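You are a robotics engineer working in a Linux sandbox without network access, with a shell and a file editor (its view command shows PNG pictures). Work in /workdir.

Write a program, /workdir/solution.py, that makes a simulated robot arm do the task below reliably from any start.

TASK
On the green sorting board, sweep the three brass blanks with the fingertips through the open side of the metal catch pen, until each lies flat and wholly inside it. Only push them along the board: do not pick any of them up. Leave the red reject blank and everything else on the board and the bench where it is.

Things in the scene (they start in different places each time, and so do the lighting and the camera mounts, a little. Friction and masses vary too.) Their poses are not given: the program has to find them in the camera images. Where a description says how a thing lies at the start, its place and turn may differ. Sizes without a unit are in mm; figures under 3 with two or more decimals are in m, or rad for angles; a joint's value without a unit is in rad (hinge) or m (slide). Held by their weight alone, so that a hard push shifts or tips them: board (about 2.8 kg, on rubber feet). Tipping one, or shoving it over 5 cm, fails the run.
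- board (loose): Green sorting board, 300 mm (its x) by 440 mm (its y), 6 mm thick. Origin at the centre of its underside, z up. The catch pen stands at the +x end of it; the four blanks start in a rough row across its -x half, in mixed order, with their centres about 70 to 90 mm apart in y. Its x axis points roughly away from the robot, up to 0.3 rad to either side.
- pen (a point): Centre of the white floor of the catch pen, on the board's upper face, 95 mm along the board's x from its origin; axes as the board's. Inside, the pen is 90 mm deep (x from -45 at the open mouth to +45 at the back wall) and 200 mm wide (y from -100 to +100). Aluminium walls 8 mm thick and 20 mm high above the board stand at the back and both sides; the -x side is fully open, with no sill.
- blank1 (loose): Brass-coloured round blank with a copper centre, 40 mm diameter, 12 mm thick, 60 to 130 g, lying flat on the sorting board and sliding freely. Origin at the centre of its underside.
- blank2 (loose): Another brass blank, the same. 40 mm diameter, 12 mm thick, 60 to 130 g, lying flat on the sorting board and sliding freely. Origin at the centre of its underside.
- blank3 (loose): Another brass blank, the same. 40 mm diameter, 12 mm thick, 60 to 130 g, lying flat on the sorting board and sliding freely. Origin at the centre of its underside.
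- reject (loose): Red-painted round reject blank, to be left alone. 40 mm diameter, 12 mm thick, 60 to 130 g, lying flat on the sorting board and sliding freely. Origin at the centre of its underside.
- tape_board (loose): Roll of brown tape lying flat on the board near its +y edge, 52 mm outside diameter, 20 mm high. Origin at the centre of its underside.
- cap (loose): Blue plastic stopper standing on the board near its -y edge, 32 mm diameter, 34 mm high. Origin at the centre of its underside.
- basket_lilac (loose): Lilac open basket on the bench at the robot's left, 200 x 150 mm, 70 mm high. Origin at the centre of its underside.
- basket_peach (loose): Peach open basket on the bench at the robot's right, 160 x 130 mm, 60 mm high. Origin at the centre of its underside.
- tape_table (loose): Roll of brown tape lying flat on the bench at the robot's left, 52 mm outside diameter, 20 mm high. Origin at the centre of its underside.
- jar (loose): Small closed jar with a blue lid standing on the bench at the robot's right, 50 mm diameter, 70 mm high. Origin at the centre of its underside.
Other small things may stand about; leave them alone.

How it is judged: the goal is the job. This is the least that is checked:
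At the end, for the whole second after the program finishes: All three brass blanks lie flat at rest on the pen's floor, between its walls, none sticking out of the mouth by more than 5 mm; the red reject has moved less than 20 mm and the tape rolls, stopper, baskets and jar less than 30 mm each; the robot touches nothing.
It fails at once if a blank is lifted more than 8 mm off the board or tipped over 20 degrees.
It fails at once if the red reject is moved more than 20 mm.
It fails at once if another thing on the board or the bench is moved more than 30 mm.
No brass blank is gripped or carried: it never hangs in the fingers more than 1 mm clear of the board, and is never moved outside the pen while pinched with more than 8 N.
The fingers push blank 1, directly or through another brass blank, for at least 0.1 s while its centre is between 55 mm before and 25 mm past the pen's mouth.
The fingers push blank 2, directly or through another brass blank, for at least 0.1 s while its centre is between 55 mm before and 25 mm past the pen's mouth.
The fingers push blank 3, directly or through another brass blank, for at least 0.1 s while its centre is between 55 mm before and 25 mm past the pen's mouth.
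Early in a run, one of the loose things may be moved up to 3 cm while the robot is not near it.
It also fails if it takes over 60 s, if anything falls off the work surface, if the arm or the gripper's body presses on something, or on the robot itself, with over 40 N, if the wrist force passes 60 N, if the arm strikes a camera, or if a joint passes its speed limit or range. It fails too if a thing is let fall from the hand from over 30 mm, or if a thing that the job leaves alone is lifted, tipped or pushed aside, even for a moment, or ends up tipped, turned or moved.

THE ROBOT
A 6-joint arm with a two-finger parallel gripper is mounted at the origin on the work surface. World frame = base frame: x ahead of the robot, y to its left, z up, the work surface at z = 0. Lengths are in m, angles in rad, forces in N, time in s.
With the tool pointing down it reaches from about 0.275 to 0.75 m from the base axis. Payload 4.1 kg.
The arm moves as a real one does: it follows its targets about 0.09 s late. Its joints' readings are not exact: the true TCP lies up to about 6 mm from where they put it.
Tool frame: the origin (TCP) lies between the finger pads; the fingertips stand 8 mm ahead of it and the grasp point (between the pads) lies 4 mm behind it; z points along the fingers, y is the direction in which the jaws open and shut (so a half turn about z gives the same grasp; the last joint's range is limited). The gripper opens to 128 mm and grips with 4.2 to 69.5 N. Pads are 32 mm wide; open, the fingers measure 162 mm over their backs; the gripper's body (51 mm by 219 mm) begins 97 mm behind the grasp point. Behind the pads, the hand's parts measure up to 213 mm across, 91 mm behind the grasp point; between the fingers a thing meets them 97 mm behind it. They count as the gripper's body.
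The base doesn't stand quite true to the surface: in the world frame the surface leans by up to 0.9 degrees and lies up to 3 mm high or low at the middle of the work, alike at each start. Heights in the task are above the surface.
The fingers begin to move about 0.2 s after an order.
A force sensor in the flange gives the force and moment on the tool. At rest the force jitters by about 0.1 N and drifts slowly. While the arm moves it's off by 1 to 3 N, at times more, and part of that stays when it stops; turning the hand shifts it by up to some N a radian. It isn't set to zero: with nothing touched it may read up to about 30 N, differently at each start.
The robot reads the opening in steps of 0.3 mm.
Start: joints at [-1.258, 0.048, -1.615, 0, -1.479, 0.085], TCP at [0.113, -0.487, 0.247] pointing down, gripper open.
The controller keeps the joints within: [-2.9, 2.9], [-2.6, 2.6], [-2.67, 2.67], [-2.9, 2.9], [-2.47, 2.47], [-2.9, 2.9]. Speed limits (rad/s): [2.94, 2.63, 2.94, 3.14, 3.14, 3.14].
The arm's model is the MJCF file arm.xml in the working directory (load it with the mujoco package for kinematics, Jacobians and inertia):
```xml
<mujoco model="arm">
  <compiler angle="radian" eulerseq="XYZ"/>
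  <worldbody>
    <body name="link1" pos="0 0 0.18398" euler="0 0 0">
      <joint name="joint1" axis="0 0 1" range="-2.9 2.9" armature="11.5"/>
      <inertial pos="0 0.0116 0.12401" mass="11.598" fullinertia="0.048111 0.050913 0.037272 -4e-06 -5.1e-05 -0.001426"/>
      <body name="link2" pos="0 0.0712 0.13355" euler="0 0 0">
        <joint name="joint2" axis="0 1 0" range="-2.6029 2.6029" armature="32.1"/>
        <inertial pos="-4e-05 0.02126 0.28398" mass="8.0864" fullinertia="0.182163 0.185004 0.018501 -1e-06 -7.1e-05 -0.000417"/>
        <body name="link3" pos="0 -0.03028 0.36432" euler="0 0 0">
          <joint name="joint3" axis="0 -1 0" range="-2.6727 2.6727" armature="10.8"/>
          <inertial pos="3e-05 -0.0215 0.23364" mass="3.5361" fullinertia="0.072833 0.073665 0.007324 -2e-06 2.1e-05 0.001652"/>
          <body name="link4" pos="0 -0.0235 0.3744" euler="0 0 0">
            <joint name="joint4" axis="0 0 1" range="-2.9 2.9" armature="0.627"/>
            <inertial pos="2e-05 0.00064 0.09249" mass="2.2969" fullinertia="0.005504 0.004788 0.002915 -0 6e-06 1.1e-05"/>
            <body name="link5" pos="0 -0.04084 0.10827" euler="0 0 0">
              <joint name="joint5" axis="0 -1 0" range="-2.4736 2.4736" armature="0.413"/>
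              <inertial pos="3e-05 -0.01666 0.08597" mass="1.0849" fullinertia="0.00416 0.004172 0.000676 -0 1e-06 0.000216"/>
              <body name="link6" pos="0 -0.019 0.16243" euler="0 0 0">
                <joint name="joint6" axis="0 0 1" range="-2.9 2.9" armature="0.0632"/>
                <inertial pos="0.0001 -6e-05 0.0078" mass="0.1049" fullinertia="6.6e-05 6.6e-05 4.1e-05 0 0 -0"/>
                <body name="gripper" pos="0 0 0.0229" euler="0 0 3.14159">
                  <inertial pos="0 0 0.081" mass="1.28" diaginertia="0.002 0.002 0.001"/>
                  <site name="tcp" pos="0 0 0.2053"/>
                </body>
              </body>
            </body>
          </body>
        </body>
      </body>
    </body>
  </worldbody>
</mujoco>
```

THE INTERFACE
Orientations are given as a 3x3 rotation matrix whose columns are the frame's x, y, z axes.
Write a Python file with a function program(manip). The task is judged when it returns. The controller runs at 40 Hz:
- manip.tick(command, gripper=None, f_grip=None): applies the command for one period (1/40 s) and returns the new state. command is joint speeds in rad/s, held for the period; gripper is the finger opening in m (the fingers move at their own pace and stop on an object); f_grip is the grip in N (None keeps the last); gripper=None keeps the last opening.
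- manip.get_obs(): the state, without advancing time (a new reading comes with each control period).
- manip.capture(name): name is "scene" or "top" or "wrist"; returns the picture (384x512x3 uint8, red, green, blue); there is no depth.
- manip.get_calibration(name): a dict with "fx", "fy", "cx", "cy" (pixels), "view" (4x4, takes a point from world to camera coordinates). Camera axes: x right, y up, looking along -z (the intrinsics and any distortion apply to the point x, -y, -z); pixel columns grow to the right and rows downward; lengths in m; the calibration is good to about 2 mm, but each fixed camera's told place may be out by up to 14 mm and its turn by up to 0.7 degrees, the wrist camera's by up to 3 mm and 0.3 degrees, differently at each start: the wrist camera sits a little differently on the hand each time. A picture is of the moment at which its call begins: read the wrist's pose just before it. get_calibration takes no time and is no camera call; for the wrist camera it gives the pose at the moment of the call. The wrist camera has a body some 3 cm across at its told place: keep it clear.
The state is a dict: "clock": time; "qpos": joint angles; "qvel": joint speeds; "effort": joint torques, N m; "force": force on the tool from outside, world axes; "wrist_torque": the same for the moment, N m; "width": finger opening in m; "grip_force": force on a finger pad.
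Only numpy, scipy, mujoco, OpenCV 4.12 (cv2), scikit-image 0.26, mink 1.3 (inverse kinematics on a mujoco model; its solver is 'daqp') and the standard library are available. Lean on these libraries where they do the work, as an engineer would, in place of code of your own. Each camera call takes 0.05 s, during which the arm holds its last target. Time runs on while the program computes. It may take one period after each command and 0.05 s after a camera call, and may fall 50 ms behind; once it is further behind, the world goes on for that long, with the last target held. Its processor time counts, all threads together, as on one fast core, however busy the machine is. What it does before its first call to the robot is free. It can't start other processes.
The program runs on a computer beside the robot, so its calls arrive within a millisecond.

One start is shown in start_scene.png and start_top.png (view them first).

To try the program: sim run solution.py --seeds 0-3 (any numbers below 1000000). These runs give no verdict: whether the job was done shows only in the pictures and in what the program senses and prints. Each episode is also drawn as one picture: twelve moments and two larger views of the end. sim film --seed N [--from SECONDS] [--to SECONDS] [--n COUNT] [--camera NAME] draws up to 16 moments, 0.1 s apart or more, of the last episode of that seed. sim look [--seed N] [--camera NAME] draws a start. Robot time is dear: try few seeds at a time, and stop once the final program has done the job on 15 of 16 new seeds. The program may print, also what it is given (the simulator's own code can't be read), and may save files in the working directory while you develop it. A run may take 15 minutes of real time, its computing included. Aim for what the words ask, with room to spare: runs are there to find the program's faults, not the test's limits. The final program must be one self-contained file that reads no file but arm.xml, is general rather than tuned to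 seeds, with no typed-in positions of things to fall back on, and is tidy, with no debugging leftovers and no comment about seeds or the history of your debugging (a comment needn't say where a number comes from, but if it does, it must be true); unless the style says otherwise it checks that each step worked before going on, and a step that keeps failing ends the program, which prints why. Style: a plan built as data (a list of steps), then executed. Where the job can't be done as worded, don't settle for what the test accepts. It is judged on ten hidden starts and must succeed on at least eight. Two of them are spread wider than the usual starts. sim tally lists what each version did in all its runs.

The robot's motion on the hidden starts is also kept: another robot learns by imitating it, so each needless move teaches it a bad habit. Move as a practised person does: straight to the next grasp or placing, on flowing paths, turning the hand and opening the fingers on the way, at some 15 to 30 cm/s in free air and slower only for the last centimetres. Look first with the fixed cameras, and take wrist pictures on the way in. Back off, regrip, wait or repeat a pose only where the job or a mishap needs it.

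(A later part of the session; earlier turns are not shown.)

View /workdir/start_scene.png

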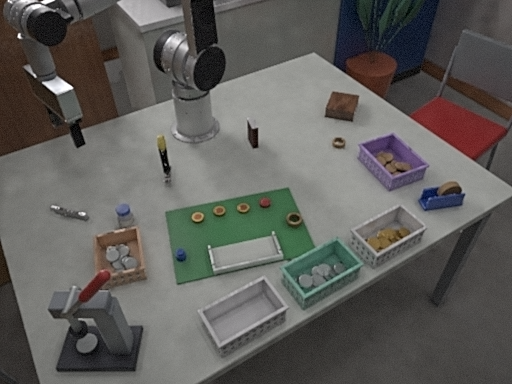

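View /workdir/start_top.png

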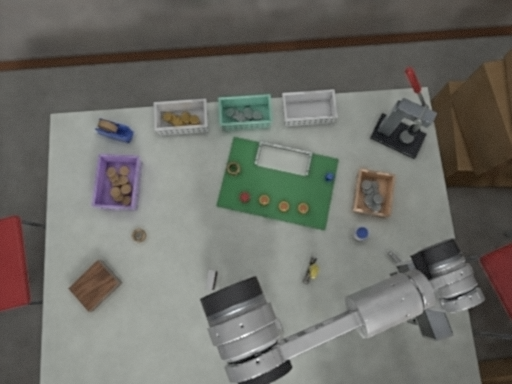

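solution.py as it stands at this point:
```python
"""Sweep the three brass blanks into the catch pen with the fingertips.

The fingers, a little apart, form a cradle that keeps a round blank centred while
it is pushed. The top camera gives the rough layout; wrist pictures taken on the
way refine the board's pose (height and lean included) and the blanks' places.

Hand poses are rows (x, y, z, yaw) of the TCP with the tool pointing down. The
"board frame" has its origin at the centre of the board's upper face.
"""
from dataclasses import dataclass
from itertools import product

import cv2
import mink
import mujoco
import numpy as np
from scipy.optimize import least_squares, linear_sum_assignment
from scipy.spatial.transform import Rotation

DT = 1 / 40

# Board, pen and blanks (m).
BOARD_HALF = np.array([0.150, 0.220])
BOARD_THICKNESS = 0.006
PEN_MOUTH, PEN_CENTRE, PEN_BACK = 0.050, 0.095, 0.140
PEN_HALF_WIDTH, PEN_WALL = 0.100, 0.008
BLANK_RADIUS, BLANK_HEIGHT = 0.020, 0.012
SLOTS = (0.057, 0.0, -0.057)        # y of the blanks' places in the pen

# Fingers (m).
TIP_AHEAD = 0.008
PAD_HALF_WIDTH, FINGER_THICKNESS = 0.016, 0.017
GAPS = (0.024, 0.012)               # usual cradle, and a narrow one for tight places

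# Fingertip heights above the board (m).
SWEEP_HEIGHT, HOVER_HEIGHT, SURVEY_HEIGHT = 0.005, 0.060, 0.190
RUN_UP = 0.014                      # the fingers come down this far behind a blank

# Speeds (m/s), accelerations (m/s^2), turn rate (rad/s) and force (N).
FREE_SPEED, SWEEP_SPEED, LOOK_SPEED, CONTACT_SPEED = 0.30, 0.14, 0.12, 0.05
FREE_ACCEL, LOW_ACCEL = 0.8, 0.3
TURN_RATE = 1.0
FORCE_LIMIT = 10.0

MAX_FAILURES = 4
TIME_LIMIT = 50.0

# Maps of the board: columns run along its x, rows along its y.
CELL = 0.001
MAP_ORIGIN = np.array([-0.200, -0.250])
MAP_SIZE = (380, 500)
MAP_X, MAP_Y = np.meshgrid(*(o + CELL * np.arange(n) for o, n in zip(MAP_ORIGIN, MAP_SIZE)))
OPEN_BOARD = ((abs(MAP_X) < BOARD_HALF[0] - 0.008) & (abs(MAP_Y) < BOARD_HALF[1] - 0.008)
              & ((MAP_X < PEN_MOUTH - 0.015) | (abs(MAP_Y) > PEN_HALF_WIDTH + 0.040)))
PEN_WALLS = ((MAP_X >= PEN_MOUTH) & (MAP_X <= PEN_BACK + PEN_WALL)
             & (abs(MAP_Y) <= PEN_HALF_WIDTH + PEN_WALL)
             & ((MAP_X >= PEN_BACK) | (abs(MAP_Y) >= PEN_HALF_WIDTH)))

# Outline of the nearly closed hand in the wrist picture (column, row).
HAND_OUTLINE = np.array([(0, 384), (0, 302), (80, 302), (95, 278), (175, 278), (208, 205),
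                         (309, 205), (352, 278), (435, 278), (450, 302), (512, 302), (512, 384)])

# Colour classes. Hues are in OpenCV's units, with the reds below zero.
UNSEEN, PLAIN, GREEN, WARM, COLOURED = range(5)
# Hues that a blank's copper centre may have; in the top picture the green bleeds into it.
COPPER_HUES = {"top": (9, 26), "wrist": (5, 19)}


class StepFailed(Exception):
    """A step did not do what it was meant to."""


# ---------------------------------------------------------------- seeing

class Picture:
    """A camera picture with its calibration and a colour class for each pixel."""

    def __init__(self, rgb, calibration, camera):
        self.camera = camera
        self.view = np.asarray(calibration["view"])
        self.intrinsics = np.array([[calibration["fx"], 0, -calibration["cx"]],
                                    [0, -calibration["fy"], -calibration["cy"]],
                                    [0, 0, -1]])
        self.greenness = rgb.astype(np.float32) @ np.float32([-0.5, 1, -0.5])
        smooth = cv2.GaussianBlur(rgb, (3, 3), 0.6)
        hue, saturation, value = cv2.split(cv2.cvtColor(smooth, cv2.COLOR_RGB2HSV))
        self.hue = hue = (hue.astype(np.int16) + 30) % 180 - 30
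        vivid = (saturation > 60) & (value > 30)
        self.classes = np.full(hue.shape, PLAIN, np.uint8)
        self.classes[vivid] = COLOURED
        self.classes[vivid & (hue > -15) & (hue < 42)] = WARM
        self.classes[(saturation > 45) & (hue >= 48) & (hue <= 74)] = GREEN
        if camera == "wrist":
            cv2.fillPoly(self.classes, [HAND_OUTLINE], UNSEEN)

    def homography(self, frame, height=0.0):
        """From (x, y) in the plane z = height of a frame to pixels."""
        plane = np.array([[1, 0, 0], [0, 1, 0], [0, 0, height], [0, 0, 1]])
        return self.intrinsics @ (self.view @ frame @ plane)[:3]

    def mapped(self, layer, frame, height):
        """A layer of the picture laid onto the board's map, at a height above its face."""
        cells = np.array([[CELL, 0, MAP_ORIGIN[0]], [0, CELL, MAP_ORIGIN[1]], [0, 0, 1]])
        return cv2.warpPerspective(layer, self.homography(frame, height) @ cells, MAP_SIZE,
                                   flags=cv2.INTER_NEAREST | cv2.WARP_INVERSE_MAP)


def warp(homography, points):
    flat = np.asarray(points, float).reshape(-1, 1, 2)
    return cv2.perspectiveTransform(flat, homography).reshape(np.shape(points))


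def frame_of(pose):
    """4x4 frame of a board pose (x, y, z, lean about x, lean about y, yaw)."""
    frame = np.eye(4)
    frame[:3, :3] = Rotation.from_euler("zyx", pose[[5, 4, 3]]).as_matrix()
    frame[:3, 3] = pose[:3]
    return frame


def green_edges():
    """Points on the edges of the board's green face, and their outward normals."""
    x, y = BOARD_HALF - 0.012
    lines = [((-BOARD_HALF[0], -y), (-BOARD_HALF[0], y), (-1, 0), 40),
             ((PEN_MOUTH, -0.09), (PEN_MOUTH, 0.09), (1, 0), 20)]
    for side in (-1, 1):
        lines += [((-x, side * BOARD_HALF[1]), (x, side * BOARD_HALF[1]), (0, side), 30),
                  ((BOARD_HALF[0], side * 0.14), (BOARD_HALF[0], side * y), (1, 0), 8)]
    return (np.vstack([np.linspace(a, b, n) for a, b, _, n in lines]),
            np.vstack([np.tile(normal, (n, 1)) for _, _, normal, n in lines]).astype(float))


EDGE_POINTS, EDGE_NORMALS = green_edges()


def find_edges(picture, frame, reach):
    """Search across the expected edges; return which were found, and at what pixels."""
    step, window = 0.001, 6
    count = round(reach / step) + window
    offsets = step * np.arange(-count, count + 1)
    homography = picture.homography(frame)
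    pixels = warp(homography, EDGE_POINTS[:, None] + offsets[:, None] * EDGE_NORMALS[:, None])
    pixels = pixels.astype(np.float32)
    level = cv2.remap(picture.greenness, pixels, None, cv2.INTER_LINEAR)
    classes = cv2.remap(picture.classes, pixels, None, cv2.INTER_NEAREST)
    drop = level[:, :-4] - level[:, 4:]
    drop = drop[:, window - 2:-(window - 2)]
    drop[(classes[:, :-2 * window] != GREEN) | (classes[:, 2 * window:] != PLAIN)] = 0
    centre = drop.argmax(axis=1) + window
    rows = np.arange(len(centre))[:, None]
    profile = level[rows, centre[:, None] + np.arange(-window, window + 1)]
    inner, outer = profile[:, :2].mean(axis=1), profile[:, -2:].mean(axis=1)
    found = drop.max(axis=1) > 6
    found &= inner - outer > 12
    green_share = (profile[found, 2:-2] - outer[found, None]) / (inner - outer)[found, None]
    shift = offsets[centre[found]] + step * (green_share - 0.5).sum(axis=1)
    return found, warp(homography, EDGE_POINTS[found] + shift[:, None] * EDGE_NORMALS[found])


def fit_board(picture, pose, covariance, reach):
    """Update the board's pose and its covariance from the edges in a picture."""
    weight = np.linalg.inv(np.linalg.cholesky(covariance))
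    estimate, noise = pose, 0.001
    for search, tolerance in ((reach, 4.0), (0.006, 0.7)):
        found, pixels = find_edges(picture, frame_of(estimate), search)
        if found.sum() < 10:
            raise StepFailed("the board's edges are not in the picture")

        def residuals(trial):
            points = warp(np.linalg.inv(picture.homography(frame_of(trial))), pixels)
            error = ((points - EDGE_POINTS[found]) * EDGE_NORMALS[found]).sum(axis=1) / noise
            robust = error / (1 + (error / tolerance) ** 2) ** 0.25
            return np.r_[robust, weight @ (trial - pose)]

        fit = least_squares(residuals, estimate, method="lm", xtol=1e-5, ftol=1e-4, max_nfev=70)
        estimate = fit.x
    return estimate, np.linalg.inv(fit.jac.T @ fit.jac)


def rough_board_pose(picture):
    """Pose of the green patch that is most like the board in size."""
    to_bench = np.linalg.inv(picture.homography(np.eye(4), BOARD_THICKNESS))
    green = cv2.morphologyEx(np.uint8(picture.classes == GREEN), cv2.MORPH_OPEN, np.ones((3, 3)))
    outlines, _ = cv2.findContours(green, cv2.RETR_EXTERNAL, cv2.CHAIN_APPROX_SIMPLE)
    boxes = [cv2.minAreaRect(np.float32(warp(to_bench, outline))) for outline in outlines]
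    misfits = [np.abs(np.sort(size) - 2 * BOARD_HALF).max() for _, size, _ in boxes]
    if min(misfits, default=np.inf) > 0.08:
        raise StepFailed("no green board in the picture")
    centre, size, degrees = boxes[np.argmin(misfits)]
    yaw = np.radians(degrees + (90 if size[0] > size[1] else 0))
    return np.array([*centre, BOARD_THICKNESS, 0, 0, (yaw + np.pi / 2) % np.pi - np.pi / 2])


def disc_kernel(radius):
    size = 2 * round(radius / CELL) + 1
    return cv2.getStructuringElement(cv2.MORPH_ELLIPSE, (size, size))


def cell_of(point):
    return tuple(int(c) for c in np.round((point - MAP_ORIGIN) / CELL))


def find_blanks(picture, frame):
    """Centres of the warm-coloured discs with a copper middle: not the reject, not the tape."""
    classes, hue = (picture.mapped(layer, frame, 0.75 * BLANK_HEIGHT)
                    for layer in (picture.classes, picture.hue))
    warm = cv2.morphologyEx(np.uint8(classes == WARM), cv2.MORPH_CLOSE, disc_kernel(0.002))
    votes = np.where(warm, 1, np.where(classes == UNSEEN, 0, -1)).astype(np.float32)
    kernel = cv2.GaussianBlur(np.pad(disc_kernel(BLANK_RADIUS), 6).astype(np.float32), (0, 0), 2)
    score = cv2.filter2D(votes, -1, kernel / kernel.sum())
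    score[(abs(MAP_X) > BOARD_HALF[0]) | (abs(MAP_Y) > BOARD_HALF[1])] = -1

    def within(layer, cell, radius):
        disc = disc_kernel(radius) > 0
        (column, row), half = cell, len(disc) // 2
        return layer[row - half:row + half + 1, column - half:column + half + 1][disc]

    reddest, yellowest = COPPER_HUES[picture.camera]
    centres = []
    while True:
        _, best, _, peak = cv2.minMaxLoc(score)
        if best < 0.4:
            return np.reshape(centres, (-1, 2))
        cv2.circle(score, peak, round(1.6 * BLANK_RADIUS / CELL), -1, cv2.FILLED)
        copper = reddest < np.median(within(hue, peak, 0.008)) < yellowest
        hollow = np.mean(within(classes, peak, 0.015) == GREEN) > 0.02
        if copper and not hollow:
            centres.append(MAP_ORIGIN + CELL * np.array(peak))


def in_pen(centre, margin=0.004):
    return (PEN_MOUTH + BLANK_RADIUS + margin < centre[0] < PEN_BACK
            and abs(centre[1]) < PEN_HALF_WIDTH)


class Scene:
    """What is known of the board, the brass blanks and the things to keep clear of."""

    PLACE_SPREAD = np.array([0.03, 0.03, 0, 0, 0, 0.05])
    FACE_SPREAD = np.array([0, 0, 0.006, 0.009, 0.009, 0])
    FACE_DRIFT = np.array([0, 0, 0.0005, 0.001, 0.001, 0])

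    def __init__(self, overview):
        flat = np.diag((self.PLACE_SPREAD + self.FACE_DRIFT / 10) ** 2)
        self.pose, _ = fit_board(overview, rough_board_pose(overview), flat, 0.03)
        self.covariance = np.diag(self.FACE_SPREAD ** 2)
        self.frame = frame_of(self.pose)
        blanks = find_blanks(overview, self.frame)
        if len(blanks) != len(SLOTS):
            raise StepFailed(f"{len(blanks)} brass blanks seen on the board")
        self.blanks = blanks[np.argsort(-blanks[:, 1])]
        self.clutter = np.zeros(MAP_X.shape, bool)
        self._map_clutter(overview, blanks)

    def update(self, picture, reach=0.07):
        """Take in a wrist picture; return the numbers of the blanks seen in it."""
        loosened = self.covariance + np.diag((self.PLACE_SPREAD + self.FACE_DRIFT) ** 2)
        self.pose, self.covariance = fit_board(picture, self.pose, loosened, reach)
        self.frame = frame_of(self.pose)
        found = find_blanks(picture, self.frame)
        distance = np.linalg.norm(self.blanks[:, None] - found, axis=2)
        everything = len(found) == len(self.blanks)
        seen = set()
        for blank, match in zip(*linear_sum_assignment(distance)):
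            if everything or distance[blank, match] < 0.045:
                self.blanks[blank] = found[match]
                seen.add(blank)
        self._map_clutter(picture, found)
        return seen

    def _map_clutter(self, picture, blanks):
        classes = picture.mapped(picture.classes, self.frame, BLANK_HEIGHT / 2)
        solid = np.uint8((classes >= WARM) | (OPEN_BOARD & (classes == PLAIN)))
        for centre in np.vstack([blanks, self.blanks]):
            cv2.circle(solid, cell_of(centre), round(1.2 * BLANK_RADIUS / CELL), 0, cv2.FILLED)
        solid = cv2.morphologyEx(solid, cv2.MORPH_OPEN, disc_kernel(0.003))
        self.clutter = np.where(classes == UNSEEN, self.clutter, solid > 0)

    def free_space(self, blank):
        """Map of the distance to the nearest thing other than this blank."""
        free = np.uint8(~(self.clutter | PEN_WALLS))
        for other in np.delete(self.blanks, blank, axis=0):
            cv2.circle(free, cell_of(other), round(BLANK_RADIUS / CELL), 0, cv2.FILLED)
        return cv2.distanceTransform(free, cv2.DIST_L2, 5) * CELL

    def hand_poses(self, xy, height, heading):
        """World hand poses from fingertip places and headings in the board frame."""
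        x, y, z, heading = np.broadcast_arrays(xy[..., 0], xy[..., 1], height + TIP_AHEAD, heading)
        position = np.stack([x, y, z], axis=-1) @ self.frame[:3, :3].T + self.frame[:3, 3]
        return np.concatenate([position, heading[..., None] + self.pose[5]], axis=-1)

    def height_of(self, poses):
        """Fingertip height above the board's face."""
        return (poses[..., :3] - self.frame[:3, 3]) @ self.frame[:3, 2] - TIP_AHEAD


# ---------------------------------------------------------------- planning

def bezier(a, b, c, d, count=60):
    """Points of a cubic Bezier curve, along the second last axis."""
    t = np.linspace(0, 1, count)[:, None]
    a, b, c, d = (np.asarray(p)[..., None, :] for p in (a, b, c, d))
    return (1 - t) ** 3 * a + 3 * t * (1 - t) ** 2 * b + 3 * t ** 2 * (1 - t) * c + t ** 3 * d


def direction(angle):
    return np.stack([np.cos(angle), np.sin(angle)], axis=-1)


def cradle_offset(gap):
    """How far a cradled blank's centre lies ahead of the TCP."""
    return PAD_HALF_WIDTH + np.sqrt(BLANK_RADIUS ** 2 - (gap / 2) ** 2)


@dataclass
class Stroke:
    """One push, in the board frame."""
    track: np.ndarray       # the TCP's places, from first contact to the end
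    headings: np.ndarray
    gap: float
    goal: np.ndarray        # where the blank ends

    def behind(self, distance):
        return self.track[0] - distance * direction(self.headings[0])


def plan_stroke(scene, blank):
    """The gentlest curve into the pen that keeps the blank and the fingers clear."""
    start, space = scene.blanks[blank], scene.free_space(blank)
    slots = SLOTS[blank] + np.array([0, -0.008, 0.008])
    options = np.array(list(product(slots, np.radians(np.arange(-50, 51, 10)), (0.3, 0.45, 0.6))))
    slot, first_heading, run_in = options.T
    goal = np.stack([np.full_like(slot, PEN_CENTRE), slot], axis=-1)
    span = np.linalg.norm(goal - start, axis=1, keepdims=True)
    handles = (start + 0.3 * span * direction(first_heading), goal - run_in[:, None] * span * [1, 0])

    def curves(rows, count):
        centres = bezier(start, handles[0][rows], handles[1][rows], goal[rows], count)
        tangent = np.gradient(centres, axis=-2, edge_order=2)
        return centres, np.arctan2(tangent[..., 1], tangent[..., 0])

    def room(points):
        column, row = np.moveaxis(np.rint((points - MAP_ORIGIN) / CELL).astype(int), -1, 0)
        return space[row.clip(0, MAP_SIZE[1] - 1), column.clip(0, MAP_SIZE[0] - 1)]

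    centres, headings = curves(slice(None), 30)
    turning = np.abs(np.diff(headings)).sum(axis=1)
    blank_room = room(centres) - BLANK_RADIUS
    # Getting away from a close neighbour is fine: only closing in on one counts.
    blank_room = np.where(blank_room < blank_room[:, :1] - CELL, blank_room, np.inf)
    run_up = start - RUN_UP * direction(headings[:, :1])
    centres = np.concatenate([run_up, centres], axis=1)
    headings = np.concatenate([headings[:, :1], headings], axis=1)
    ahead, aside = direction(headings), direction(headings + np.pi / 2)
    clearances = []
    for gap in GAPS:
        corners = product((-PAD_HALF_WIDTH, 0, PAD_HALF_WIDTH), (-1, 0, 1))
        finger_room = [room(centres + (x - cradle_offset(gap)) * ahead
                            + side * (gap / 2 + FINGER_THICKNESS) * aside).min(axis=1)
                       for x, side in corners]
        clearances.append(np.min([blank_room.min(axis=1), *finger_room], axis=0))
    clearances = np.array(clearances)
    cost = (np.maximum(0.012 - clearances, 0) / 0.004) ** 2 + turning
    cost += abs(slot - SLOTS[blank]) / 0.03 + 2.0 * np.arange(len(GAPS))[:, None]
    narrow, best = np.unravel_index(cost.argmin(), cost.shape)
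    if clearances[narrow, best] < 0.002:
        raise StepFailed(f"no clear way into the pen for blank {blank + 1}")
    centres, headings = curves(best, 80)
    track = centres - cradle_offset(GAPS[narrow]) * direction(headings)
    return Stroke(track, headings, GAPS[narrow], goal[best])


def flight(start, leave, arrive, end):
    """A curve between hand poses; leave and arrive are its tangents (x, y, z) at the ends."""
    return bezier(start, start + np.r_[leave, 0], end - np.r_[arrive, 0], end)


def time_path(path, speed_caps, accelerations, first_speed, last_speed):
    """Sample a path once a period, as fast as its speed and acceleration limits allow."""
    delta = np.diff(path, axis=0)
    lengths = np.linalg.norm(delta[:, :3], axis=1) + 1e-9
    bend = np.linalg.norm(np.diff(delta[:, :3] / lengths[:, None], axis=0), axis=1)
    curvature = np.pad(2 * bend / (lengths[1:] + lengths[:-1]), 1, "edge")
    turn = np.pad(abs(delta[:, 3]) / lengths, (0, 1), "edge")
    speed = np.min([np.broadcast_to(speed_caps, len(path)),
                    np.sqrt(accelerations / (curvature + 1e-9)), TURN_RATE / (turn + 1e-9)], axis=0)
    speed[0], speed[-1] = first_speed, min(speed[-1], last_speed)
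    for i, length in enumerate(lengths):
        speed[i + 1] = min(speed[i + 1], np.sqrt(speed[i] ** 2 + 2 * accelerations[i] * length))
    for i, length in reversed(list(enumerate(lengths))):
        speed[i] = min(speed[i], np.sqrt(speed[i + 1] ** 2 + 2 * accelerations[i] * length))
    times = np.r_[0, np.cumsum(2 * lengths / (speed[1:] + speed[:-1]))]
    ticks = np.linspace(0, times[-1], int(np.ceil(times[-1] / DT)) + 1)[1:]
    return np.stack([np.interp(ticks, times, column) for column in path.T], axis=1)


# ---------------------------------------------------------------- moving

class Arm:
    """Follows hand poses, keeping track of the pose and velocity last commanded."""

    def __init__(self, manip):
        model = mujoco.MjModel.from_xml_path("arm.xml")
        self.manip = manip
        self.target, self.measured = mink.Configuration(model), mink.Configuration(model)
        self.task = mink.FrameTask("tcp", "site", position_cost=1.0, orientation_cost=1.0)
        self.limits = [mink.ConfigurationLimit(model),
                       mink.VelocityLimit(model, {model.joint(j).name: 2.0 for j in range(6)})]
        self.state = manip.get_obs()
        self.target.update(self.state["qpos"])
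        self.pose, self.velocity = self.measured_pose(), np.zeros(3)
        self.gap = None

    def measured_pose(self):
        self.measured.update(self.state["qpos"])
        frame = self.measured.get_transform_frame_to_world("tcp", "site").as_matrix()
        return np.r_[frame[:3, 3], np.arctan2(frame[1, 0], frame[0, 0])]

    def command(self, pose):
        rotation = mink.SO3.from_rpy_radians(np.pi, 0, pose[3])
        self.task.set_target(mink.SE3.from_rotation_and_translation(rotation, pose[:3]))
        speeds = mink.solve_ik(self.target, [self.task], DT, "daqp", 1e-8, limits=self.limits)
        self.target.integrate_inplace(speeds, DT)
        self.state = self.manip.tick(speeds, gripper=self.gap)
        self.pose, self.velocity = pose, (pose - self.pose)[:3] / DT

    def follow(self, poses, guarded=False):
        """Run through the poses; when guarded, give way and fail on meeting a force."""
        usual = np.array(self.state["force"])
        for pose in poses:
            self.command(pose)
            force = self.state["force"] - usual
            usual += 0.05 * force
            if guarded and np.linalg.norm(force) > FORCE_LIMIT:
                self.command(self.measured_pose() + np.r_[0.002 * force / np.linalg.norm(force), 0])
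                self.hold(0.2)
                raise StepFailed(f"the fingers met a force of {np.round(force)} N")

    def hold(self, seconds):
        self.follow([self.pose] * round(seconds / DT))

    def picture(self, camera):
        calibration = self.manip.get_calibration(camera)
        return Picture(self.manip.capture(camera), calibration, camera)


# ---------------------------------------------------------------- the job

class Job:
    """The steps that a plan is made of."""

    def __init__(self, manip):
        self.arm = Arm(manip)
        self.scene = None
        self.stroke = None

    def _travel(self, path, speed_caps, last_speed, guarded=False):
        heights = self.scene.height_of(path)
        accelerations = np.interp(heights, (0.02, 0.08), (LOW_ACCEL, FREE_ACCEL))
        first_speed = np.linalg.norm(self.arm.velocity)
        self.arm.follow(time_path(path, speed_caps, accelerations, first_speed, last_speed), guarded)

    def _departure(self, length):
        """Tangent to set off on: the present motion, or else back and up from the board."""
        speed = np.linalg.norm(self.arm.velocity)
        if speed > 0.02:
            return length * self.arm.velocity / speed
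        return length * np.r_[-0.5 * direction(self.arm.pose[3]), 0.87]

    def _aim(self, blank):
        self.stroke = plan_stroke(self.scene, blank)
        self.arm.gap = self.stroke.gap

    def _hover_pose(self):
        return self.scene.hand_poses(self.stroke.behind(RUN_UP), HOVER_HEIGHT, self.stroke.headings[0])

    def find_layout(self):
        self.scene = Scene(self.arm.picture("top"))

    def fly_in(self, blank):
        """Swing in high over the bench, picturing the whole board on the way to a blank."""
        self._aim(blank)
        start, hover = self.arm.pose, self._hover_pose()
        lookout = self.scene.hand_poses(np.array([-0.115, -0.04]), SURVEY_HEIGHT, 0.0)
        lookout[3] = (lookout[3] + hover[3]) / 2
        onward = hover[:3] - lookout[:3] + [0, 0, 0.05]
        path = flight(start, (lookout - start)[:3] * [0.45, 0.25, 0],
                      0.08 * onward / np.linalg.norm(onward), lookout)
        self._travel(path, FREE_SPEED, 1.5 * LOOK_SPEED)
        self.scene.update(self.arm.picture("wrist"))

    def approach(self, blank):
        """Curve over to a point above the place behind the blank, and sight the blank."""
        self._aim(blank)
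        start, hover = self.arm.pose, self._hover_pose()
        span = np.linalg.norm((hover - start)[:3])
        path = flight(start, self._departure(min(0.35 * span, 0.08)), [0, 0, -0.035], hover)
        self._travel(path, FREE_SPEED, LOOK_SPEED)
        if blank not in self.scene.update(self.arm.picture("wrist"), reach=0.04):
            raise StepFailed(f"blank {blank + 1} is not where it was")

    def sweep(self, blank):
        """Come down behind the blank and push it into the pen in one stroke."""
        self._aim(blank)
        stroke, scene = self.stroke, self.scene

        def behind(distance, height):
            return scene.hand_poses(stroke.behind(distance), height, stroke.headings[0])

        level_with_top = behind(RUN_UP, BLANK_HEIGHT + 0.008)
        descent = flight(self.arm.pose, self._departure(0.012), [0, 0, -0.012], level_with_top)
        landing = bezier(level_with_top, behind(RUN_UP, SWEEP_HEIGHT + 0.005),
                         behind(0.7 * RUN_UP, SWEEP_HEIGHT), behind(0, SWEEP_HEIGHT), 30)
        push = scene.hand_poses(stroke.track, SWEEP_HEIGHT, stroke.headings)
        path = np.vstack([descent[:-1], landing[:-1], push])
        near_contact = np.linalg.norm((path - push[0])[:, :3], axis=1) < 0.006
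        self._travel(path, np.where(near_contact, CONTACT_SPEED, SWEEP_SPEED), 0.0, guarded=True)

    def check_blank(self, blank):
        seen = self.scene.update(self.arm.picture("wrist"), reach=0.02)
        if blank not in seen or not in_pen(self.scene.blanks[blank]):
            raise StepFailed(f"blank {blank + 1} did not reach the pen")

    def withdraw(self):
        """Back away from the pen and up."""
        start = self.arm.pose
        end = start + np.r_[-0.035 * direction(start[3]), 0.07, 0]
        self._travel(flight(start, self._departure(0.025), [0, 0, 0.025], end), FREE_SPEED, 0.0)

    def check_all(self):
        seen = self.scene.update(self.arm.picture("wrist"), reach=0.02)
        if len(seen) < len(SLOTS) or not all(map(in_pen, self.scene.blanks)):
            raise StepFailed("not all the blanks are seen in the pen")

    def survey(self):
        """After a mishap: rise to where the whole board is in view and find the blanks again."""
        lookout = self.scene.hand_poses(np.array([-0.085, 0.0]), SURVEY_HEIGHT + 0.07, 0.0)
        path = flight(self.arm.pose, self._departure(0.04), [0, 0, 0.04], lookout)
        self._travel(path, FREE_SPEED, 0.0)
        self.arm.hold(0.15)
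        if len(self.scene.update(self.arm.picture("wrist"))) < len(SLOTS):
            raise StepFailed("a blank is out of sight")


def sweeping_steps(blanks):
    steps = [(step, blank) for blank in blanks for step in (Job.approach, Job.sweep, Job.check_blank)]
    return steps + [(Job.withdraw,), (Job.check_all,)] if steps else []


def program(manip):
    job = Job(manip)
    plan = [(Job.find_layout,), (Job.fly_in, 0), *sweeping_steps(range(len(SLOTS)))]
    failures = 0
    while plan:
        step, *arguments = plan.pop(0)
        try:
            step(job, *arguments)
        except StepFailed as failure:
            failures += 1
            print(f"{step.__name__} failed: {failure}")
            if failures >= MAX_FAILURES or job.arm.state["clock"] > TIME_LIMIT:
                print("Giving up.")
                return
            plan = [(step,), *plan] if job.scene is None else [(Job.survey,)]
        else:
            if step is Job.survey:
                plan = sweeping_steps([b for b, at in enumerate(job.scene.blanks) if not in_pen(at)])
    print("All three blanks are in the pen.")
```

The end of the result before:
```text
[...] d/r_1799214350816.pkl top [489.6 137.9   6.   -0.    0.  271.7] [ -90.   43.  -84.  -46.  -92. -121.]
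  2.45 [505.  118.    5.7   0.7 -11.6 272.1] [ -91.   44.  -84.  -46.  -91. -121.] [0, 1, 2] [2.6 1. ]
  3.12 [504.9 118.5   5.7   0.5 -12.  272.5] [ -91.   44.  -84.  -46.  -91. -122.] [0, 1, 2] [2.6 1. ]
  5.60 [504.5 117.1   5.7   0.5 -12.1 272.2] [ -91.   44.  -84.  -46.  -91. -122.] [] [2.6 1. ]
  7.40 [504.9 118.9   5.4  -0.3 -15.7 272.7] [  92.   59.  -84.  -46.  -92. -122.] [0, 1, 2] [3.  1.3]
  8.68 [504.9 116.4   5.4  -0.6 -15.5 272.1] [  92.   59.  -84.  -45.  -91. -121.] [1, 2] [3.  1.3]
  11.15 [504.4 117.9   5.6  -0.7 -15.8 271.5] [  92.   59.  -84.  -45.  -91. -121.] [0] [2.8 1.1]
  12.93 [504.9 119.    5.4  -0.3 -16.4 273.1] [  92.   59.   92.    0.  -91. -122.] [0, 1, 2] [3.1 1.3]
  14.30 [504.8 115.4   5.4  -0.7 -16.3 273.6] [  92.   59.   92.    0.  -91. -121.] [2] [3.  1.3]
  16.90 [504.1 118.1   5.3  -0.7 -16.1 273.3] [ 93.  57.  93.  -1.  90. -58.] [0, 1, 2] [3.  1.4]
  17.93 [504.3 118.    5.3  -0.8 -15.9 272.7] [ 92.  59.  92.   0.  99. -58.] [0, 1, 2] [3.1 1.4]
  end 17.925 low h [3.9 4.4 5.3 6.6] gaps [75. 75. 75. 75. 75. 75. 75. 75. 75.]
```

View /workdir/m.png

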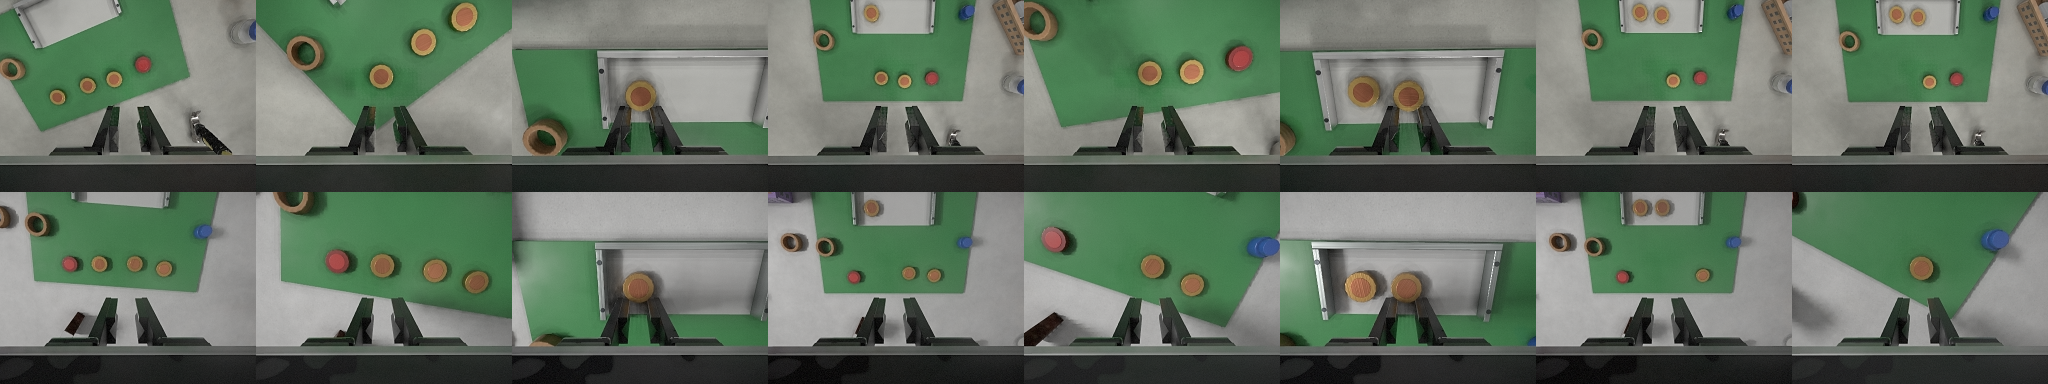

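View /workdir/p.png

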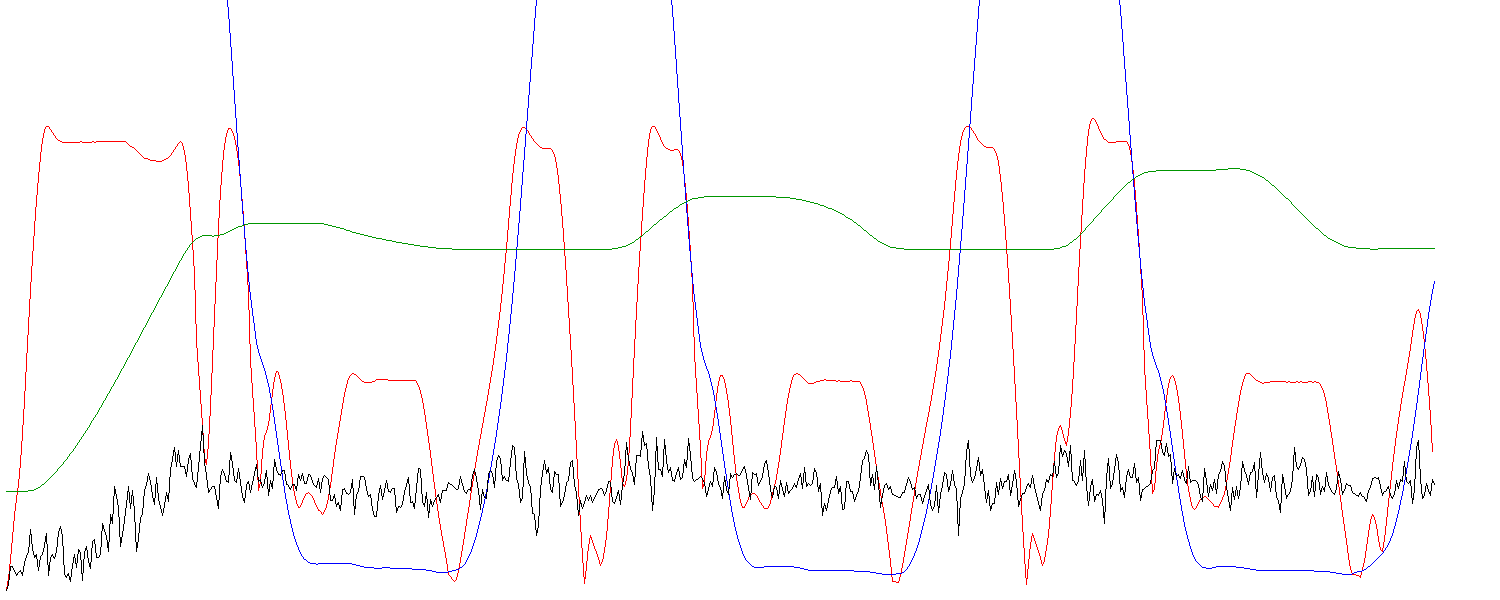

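```bash
cd /workdir; cat > off3.py <<'E'
import solution as S, pickle, glob, numpy as np, cv2
np.set_printoptions(precision=2,suppress=True,linewidth=220)
for f in sorted(glob.glob('d/s*')):
    d=pickle.load(open(f,'rb'));g=d['wrist'][0].astype(float).mean(2);g=cv2.GaussianBlur(g,(0,0),.7)
    print(f,S.rough_board_pose(S.Picture(*d['top'],'top'))[:2]*1e3);print('  L',g[247:252,158:172].mean(0).round());print('  R',g[247:252,341:355].mean(0).round());print('  T',g[204:218,140:146].mean(1).round())
E=pickle.load(open('d/e0.pkl','rb'));R=[pickle.load(open(f,'rb')) for f in sorted(glob.glob('d/r_*'))]
for P,T,ids in ((E['pics'],E['touch'],(2,-1)),(R[0]['pics'],R[0]['touch'],(1,4,7)),(R[1]['pics'],R[1]['touch'],(1,4,7))):
    for i in ids:
        sc=S.Scene(S.Picture(*P[0][1:3],'top'));p=S.Picture(*P[i][1:3],'wrist');sc.update(p)
        fo,px=S.find_edges(p,sc.frame,.006);e=((S.warp(np.linalg.inv(p.homography(sc.frame)),px)-S.EDGE_POINTS[fo])*S.EDGE_NORMALS[fo]).sum(1)*1e3
        al=np.full(len(fo),np.nan);al[fo]=e
        print(sc.pose*1e3,sc.height_of(np.array(T))*1e3)
        print('    ',[np.nanmean(al[a:b].reshape(-1,k),1) for a,b,k in((0,40,8),(40,60,5),(60,90,6),(90,98,8),(98,128,6),(128,136,8))])
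E
python off3.py 2>/dev/null | sed 's/array//g'
```

```text
d/s0_742693.pkl [ 556.5  -113.41]
  L [ 45.  45.  43.  43.  44.  48.  75. 130. 146. 143. 140. 139. 138. 137.]
  R [124. 123. 122. 121. 121. 124. 125. 102.  55.  38.  40.  43.  42.  41.]
  T [138. 138. 137. 137. 137. 141. 142. 119.  59.  13.   8.  18.  27.  31.]
d/s1_48759.pkl [618.67 -44.59]
  L [ 49.  51.  50.  50.  56.  93. 138. 148. 145. 143. 142. 142. 143. 143.]
  R [149. 149. 149. 150. 152. 154. 132.  66.  38.  37.  41.  43.  43.  42.]
  T [138. 138. 140. 145. 143. 105.  29.   7.  15.  24.  30.  37.  41.  41.]
d/s2_48787.pkl [580.19  79.4 ]
  L [ 48.  49.  51.  52.  51.  48.  62. 111. 142. 145. 141. 141. 140. 140.]
  R [142. 141. 141. 142. 145. 147. 127.  71.  42.  39.  41.  42.  42.  42.]
  T [132. 132. 133. 134. 134. 135. 133. 103.  52.  40.  43.  42.  42.  43.]
d/s3_48794.pkl [488.64 136.95]
  L [ 33.  31.  49. 110. 144. 147. 145. 144. 145. 147. 150. 153. 156. 159.]
  R [113. 114. 113.  99.  65.  53.  55.  55.  55.  55.  53.  54.  53.  52.]
  T [134. 134. 135. 135. 137. 137. 126.  96.  67.  60.  63.  66.  70.  72.]
d/s4_48799.pkl [533.79 114.05]
  L [ 58.  60.  60.  59.  63.  79. 108. 140. 149. 147. 146. 146. 145. 143.]
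  R [149. 149. 150. 152. 152. 135. 102.  76.  59.  54.  55.  56.  54.  52.]
  T [143. 146. 143. 103.  30.  11.  18.  26.  33.  38.  41.  45.  49.  52.]
d/s5_50487.pkl [548.29 103.21]
  L [ 53.  55.  56.  61.  75.  92. 104. 108. 105. 103. 103. 101. 100. 100.]
  R [154. 154. 154. 154. 156. 159. 157. 140. 111.  78.  52.  39.  38.  39.]
  T [92. 56. 16.  9. 17. 25. 33. 39. 48. 54. 55. 55. 55. 55.]
d/s6_50613.pkl [596.89  96.07]
  L [ 50.  51.  51.  49.  70. 131. 151. 149. 147. 145. 144. 144. 144. 143.]
  R [109. 107. 107. 109. 110.  97.  58.  43.  45.  46.  45.  44.  44.  44.]
  T [143. 143. 144. 148. 150. 127.  65.  24.  23.  32.  38.  44.  48.  49.]
d/s7_50757.pkl [548.77 -23.92]
  L [ 49.  50.  51.  51.  51.  55.  87. 120. 125. 123. 122. 122. 123. 123.]
  R [132. 131. 130. 130. 131. 133. 135. 134. 105.  52.  36.  40.  41.  40.]
  T [115. 115. 115. 116. 118. 115.  91.  53.  46.  49.  51.  53.  55.  55.]
[556.39 -17.95   8.79  -1.49 -11.24 -72.04] [-0.19 -0.84 -0.98 -0.24 -0.59]
     [([ 0.06,  0.01, -0.12, -0.02, -0.07]), ([-0.06, -0.03, -0.06, -0.18]), ([0.31, 0.17, 0.05, 0.07,  nan]), ([nan]), ([-0.18,  0.07,  0.11,  0.22,   nan]), ([nan])]
[555.76 -17.44   8.08  -1.87 -14.01 -71.63] [ 0.91  0.28 -0.24  0.46 -0.12]
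     [([nan, nan, nan, nan, nan]), ([-0.01, -0.03, -0.06, -0.08]), ([-3.52,  0.04, -0.07,  0.02,  0.13]), ([0.08]), ([ 0.17,  0.02, -0.07, -0.01,  0.08]), ([0.04])]
[ 554.9  -112.65    7.62    1.93  -12.64 -286.97] [0.94 0.99]
     [([-0.02, -0.01, -1.27, -0.05, -0.04]), ([-0.06, -0.09, -0.13, -0.22]), ([ 0.01, -0.01,  0.13,  0.17,   nan]), ([nan]), ([-0.2 ,  0.09,  0.67,   nan,   nan]), ([0.15])]
[ 554.86 -112.31    7.4    -2.55  -18.91 -286.19] [2.06 1.14]
     [([-0.03, -0.43, -0.79, -0.19, -0.  ]), ([-0.47, -0.42, -0.48, -0.46]), ([0.16, 0.09, 0.06, 0.07, 0.94]), ([nan]), ([0.17, 0.2 , 0.18, 0.09, 0.04]), ([nan])]
[ 554.97 -112.31    7.58   -2.08  -17.6  -286.15] [1.73 0.99]
     [([ 0.01, -0.23, -0.43, -0.09,  0.05]), ([-0.21, -0.21, -0.18, -0.25]), ([ 0.04, -0.02,  0.03,  0.05,  0.96]), ([nan]), ([0.06, 0.06, 0.11, 0.1 , 0.06]), ([nan])]
[505.02 118.03   5.7    0.72 -11.61 272.12] [2.63 1.02]
     [([ 0.01, -0.04, -0.06, -0.07, -0.06]), ([ 0.02, -0.11, -0.16, -0.2 ]), ([ 0.  , -0.03,  0.19,  0.08,  0.01]), ([nan]), ([-0.09,  0.14,  0.33,  0.27,   nan]), ([nan])]
[504.94 118.92   5.34  -0.04 -15.58 272.71] [3.14 1.36]
     [([ 0.08, -0.41, -0.75, -0.18,  0.  ]), ([-0.19, -0.33, -0.29, -0.59]), ([0.1 , 0.1 , 0.27, 0.05, 0.03]), ([nan]), ([0.06, 0.3 , 0.9 , 0.09, 0.04]), ([nan])]
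[504.95 118.78   5.36   1.28 -14.6  272.79] [3.26 1.3 ]
     [([ 0.09, -0.45, -0.81, -0.33, -0.06]), ([-0.29, -0.28, -0.28, -0.39]), ([0.22, 0.08, 0.31, 0.08, 0.05]), ([nan]), ([0.11, 0.24, 0.13, 0.11, 0.01]), ([nan])]
```

```bash
cd /workdir; python - <<'E'
s=open('solution.py').read()
def rep(a,b):
    global s
    assert a in s,a
    s=s.replace(a,b)
def between(a,b,new):
    global s
    i=s.index(a);j=s.index(b,i);s=s[:i]+new+s[j:]
rep("SLOTS = (0.057, 0.0, -0.057) ","SLOTS = (0.055, 0.0, -0.055) ")
rep("SWEEP_HEIGHT, HOVER_HEIGHT, SURVEY_HEIGHT = 0.005, 0.060, 0.190","SWEEP_HEIGHT, HOVER_HEIGHT, LOOKOUT_HEIGHT, SURVEY_HEIGHT = 0.005, 0.060, 0.190, 0.240")
rep("RUN_UP = 0.014                      # the fingers come down this far behind a blank",
"""RUN_UP = 0.014                      # the fingers come down this far behind a blank
WANTED_CLEARANCE, LEAST_CLEARANCE = 0.010, 0.002""")
rep("(208, 205),\n                         (309, 205)","(208, 202),\n                         (309, 202)")
rep('{"top": (9, 26), "wrist": (5, 19)}','{"top": (9, 26), "scene": (7, 24), "wrist": (5, 16)}')
rep("""camera):
        self.camera = camera
        self.view = np.asarray(calibration["view"])
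""","""camera, correction=(0, 0, 0)):
        self.camera, self.rgb = camera, rgb
        self.view = np.array(calibration["view"])
        self.view[:3, 3] += correction
""")
rep("""        self.classes[vivid] = COLOURED
""","""        self.classes[vivid] = COLOURED
""")
rep("def green_edges():",'''def steepest_rise(profile):
    """Where a brightness profile rises most steeply, from its middle, in pixels; nan if unclear."""
    slope = np.diff(profile)
    peak = slope[2:-2].argmax() + 2
    rise = slope[peak - 2:peak + 3].clip(0)
    if rise.sum() < 25:
        return np.nan
    return np.average(np.arange(peak - 2, peak + 3), weights=rise) + 0.5 - len(profile) // 2


def mount_correction(picture, tool, opening):
    """Error of the wrist camera's told place, in its own axes, from the open fingertips.

    The tips' front edges give the shift in rows; their rear inner corners give the shift
    in columns and, by their spacing, in depth. Zero if the tips cannot be made out.
    """
    grey = cv2.GaussianBlur(picture.rgb.mean(axis=2, dtype=np.float32), (0, 0), 0.7)
    to_pixels = picture.homography(tool, TIP_AHEAD)
    fronts = warp(to_pixels, [(PAD_HALF_WIDTH, side * (opening + FINGER_THICKNESS) / 2)
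                              for side in (-1, 1)])
    rear_x, rear_y = 0.0015 - PAD_HALF_WIDTH, opening / 2 + 0.0005
    rears = warp(to_pixels, [(rear_x, -rear_y), (rear_x, rear_y)])
    rows = [steepest_rise(-cv2.getRectSubPix(grey, (7, 27), front).mean(axis=1)) for front in fronts]
    if not abs(rows[0] - rows[1]) < 4:
        return np.zeros(3)
    row_shift = np.mean(rows)
    left, right = (cv2.getRectSubPix(grey, (25, 5), rear + [0, row_shift]).mean(axis=0)
                   for rear in rears)
    seen = rears + [[steepest_rise(left), row_shift], [steepest_rise(-right), row_shift]]
    told = (picture.view @ tool @ [rear_x, 0, TIP_AHEAD, 1])[:3]
    depth = -told[2] * np.ptp(rears[:, 0]) / np.ptp(seen[:, 0])
    error = depth * np.linalg.solve(picture.intrinsics, [*seen.mean(axis=0), 1]) - told
    return error if np.linalg.norm(error) < 0.007 else np.zeros(3)


def green_edges():''')
rep("""            raise StepFailed("the board's edges are not in the picture")
""","""            return pose, covariance
""")
between('    def update(self, picture','    def free_space','''    def update(self, picture, reach, gate=0.045):
        """Take in a wrist picture; return the numbers of the blanks seen in it.

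        The board is looked for within reach, and each blank within gate, of where it was.
        """
        loosened = self.covariance + np.diag((self.PLACE_SPREAD + self.FACE_DRIFT) ** 2)
        self.pose, self.covariance = fit_board(picture, self.pose, loosened, reach)
        self.frame = frame_of(self.pose)
        found = find_blanks(picture, self.frame)
        distance = np.linalg.norm(self.blanks[:, None] - found, axis=2).clip(max=gate)
        seen = set()
        for blank, match in zip(*linear_sum_assignment(distance)):
            if distance[blank, match] < gate:
                self.blanks[blank] = found[match]
                seen.add(blank)
        self._map_clutter(picture)
        return seen

    def _map_clutter(self, picture):
        classes, greenness, red = (picture.mapped(layer, self.frame, BLANK_HEIGHT / 2) for layer
                                   in (picture.classes, picture.greenness, picture.rgb[..., 0]))
        glare = (greenness > 5) | (red > 220)
        solid = np.uint8((classes >= WARM) | (OPEN_BOARD & (classes == PLAIN) & ~glare))
        solid = np.where(classes == UNSEEN, self.clutter, solid)
        for centre in self.blanks:
            cv2.circle(solid, cell_of(centre), round(1.2 * BLANK_RADIUS / CELL), 0, cv2.FILLED)
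        self.clutter = cv2.morphologyEx(solid, cv2.MORPH_OPEN, disc_kernel(0.003)) > 0

''')
rep("self._map_clutter(overview, blanks)","self._map_clutter(overview)")
rep("slots = SLOTS[blank] + np.array([0, -0.008, 0.008])","slots = [*SLOTS, SLOTS[blank] - 0.006, SLOTS[blank] + 0.006]")
rep("np.maximum(0.012 - clearances, 0) / 0.004","np.maximum(WANTED_CLEARANCE - clearances, 0) / 0.003")
rep("abs(slot - SLOTS[blank]) / 0.03","abs(slot - SLOTS[blank]) / 0.015")
rep("clearances[narrow, best] < 0.002","clearances[narrow, best] < LEAST_CLEARANCE")
between("    return np.stack([np.interp(ticks","\n\n# ---","""    distance = np.r_[0, np.cumsum(lengths)]
    covered = CubicHermiteSpline(times, distance, speed)(ticks)
    return np.stack([np.interp(covered, distance, column) for column in path.T], axis=1)
""")
rep("from scipy.optimize","from scipy.interpolate import CubicHermiteSpline\nfrom scipy.optimize")
between("    def measured_pose","    def command",'''    def tool_frame(self):
        self.measured.update(self.state["qpos"])
        return self.measured.get_transform_frame_to_world("tcp", "site").as_matrix()

    def measured_pose(self):
        frame = self.tool_frame()
        return np.r_[frame[:3, 3], np.arctan2(frame[1, 0], frame[0, 0])]

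''')
rep("        self.gap = None\n","        self.gap = None\n        self.corrections = {}\n")
rep("        return Picture(self.manip.capture(camera), calibration, camera)","        return Picture(self.manip.capture(camera), calibration, camera, self.corrections.get(camera, 0))")
rep("correction=(0, 0, 0)","correction=0")
rep('''"""A step did not do what it was meant to."""
''','''"""A step did not do what it was meant to."""


class Bumped(StepFailed):
    """The fingers met a force that pushing a blank does not explain."""

    def __init__(self, force):
        super().__init__(f"the fingers met a force of {np.round(force)} N")
        self.from_below = force[2] > np.linalg.norm(force[:2])
''')
rep('raise StepFailed(f"the fingers met a force of {np.round(force)} N")','raise Bumped(force)')
rep("        self.stroke = None\n","        self.stroke = None\n        self.sweep_height = SWEEP_HEIGHT\n")
between("    def find_layout","    def approach",'''    def calibrate_wrist(self):
        tool, opening = self.arm.tool_frame(), self.arm.state["width"]
        self.arm.corrections["wrist"] = mount_correction(self.arm.picture("wrist"), tool, opening)

    def find_layout(self):
        try:
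            self.scene = Scene(self.arm.picture("top"))
        except StepFailed:
            self.scene = Scene(self.arm.picture("scene"))

    def fly_in(self, blank):
        """Swing in high over the bench, picturing the whole board on the way to a blank."""
        self._aim(blank)
        start, hover = self.arm.pose, self._hover_pose()
        lookout = self.scene.hand_poses(np.array([-0.115, -0.04]), LOOKOUT_HEIGHT, 0.0)
        lookout[3] = hover[3]
        onward = hover[:3] - lookout[:3] + [0, 0, 0.05]
        path = flight(start, (lookout - start)[:3] * [0.45, 0.25, 0],
                      0.08 * onward / np.linalg.norm(onward), lookout)
        self._travel(path, FREE_SPEED, 2 * LOOK_SPEED)
        self.scene.update(self.arm.picture("wrist"), reach=0.07)
        self.scene.require_height()

''')
rep('''    def free_space''','''    def require_height(self):
        if np.sqrt(self.covariance[2, 2]) > 0.0025:
            raise StepFailed("too little of the board's edge was seen to tell its height")

    def free_space''')
between("        level_with_top =","    def check_blank",'''        low = self.sweep_height
        above_top = behind(RUN_UP, low + 0.015)
        descent = flight(self.arm.pose, self._departure(0.012), [0, 0, -0.012], above_top)
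        landing = bezier(above_top, behind(RUN_UP, low + 0.005),
                         behind(0.7 * RUN_UP, low), behind(0, low), 30)
        push = scene.hand_poses(stroke.track, low, stroke.headings)
        path = np.vstack([descent[:-1], landing[:-1], push])
        speed_caps = np.r_[np.full(len(path) - len(push), LOOK_SPEED), np.full(len(push), SWEEP_SPEED)]
        speed_caps[np.linalg.norm((path - push[0])[:, :3], axis=1) < 0.004] = CONTACT_SPEED
        try:
            self._travel(path, speed_caps, 0.0, guarded=True)
        except Bumped as bump:
            if bump.from_below and scene.height_of(self.arm.pose) < low + 0.005:
                self.sweep_height += 0.002
            raise
        scene.blanks[blank] = stroke.goal

''')
rep("SURVEY_HEIGHT + 0.07","SURVEY_HEIGHT")
rep('''        if len(self.scene.update(self.arm.picture("wrist"))) < len(SLOTS):
            raise StepFailed("a blank is out of sight")
''','''        if len(self.scene.update(self.arm.picture("wrist"), reach=0.07, gate=1.0)) < len(SLOTS):
            raise StepFailed("a blank is out of sight")
        self.scene.require_height()
''')
rep("np.array([-0.085, 0.0])","np.array([-0.10, 0.0])")
between("def program","    failures = 0",'''def program(manip):
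    job = Job(manip)
    order = list(range(len(SLOTS)))
    plan = [(Job.calibrate_wrist,), (Job.find_layout,), (Job.fly_in, order[0]), *sweeping_steps(order)]
''')
rep('''            plan = [(step,), *plan] if''','''            order.sort(key=lambda blank: blank in arguments)    # a troublesome blank goes last
            plan = [(step,), *plan] if''')
rep("[b for b, at in enumerate(job.scene.blanks) if not in_pen(at)]","[b for b in order if not in_pen(job.scene.blanks[b])]")
open('solution.py','w').write(s)
E
cat > off4.py <<'E'
import solution as S, pickle, glob, numpy as np, cv2, mujoco
np.set_printoptions(precision=1,suppress=True,linewidth=220)
m=mujoco.MjModel.from_xml_path('arm.xml');D=mujoco.MjData(m)
def fk(q):
    D.qpos[:]=q;mujoco.mj_kinematics(m,D);T=np.eye(4);T[:3,:3]=D.site_xmat[0].reshape(3,3);T[:3,3]=D.site_xpos[0];return T
C={}
for f in sorted(glob.glob('d/s*')):
    d=pickle.load(open(f,'rb'));c=C[f[2:4]]=S.mount_correction(S.Picture(*d['wrist'],'wrist'),fk(d['obs']['qpos']),d['obs']['width'])
    sc=S.Scene(S.Picture(*d['top'],'top'))
    try:b=S.Scene(S.Picture(*d['scene'],'scene')).blanks-sc.blanks
    except Exception as e:b=np.array(0);print(e)
    st=[S.plan_stroke(sc,i) for i in range(3)]
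    print(f,c*1e3,b.ravel()*1e3,[(round(np.degrees(s.headings[0])),s.gap,float(s.goal[1])) for s in st])
E=pickle.load(open('d/e0.pkl','rb'));R=[pickle.load(open(f,'rb')) for f in sorted(glob.glob('d/r_*'))]
for P,T,i,k in ((E['pics'],E['touch'],2,'s7'),(R[0]['pics'],R[0]['touch'],1,'s0'),(R[1]['pics'],R[1]['touch'],1,'s3')):
    sc=S.Scene(S.Picture(*P[0][1:3],'top'))
    for j in (i,i+1):sc.update(S.Picture(*P[j][1:3],'wrist',C[k]),.07);print(k,sc.height_of(np.array(T))*1e3,np.sqrt(np.diag(sc.covariance))*1e3)
d=pickle.load(open(glob.glob('d/s0*')[0],'rb'))
def ray(n,u,v):
    c=d[n][1];W=np.linalg.inv(c['view']);r=W[:3,:3]@[(u-c['cx'])/c['fx'],-(v-c['cy'])/c['fy'],-1];return W[:3,3],r
for nm,b,t in(('hammer',(168,184),(160,136)),('box',(253,146),(251,122)),('jar',(126,226),(124,208))):
    o,r=ray('scene',*b);p=o-r*o[2]/r[2];o,r=ray('scene',*t);k=np.linalg.norm((p-o)[:2])/np.linalg.norm(r[:2]);print(nm,p*1e3,(o+k*r)*1e3)
E
python off4.py
```

```text
d/s0_742693.pkl [ 1.5 -3.  -0.1] [-2.  5. -2.  2. -2.  2.] [(-30, 0.024, 0.055), (-10, 0.024, 0.0), (-10, 0.024, -0.055)]
4 brass blanks seen on the board
d/s1_48759.pkl [ 0.7 -1.2  0.9] [0.] [(-30, 0.024, 0.055), (-20, 0.024, 0.0), (20, 0.024, -0.055)]
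4 brass blanks seen on the board
d/s2_48787.pkl [ 1.2 -3.1 -1.2] [0.] [(-30, 0.024, 0.055), (-20, 0.024, 0.0), (-10, 0.024, -0.055)]
4 brass blanks seen on the board
d/s3_48794.pkl [-1.1 -2.4  0. ] [0.] [(10, 0.024, 0.055), (20, 0.024, 0.0), (30, 0.024, -0.055)]
4 brass blanks seen on the board
d/s4_48799.pkl [ 0.8  0.1 -2.5] [0.] [(10, 0.024, 0.055), (20, 0.024, 0.0), (30, 0.024, -0.055)]
no green board in the picture
d/s5_50487.pkl [1.1 1.6 0. ] [0.] [(-20, 0.024, 0.055), (10, 0.024, 0.0), (30, 0.024, -0.055)]
d/s6_50613.pkl [ 0.1 -1.4 -0.1] [ 0.  1.  1.  0. -2.  1.] [(-30, 0.024, 0.055), (-20, 0.024, 0.0), (20, 0.024, -0.055)]
d/s7_50757.pkl [ 1.6 -1.7  1.6] [ 1. -4.  1. -2. -2. -1.] [(-20, 0.024, 0.055), (-20, 0.024, 0.0), (-10, 0.024, -0.055)]
s7 [1.7 1.1 1.  1.7 1.4] [0.2 0.6 0.4 5.  4.3 1.4]
s7 [1.8 1.1 1.  1.7 1.3] [0.3 0.8 0.6 5.  4.  1.8]
s0 [1.6 1.7] [0.3 0.6 0.5 4.6 4.7 1.4]
s0 [1.7 1.6] [0.4 0.5 0.7 4.2 4.5 3. ]
s3 [3.3 1.7] [0.3 0.7 0.4 5.2 4.4 1.5]
s3 [3.3 1.7] [0.4 0.9 0.6 5.2 4.2 2.2]
hammer [ 266.1 -248.7    0. ] [ 267.3 -244.5  222.6]
box [246.8 123.6   0. ] [243.  117.3 118.5]
jar [ 373.8 -447.7    0. ] [ 375.2 -436.7   85.2]
```

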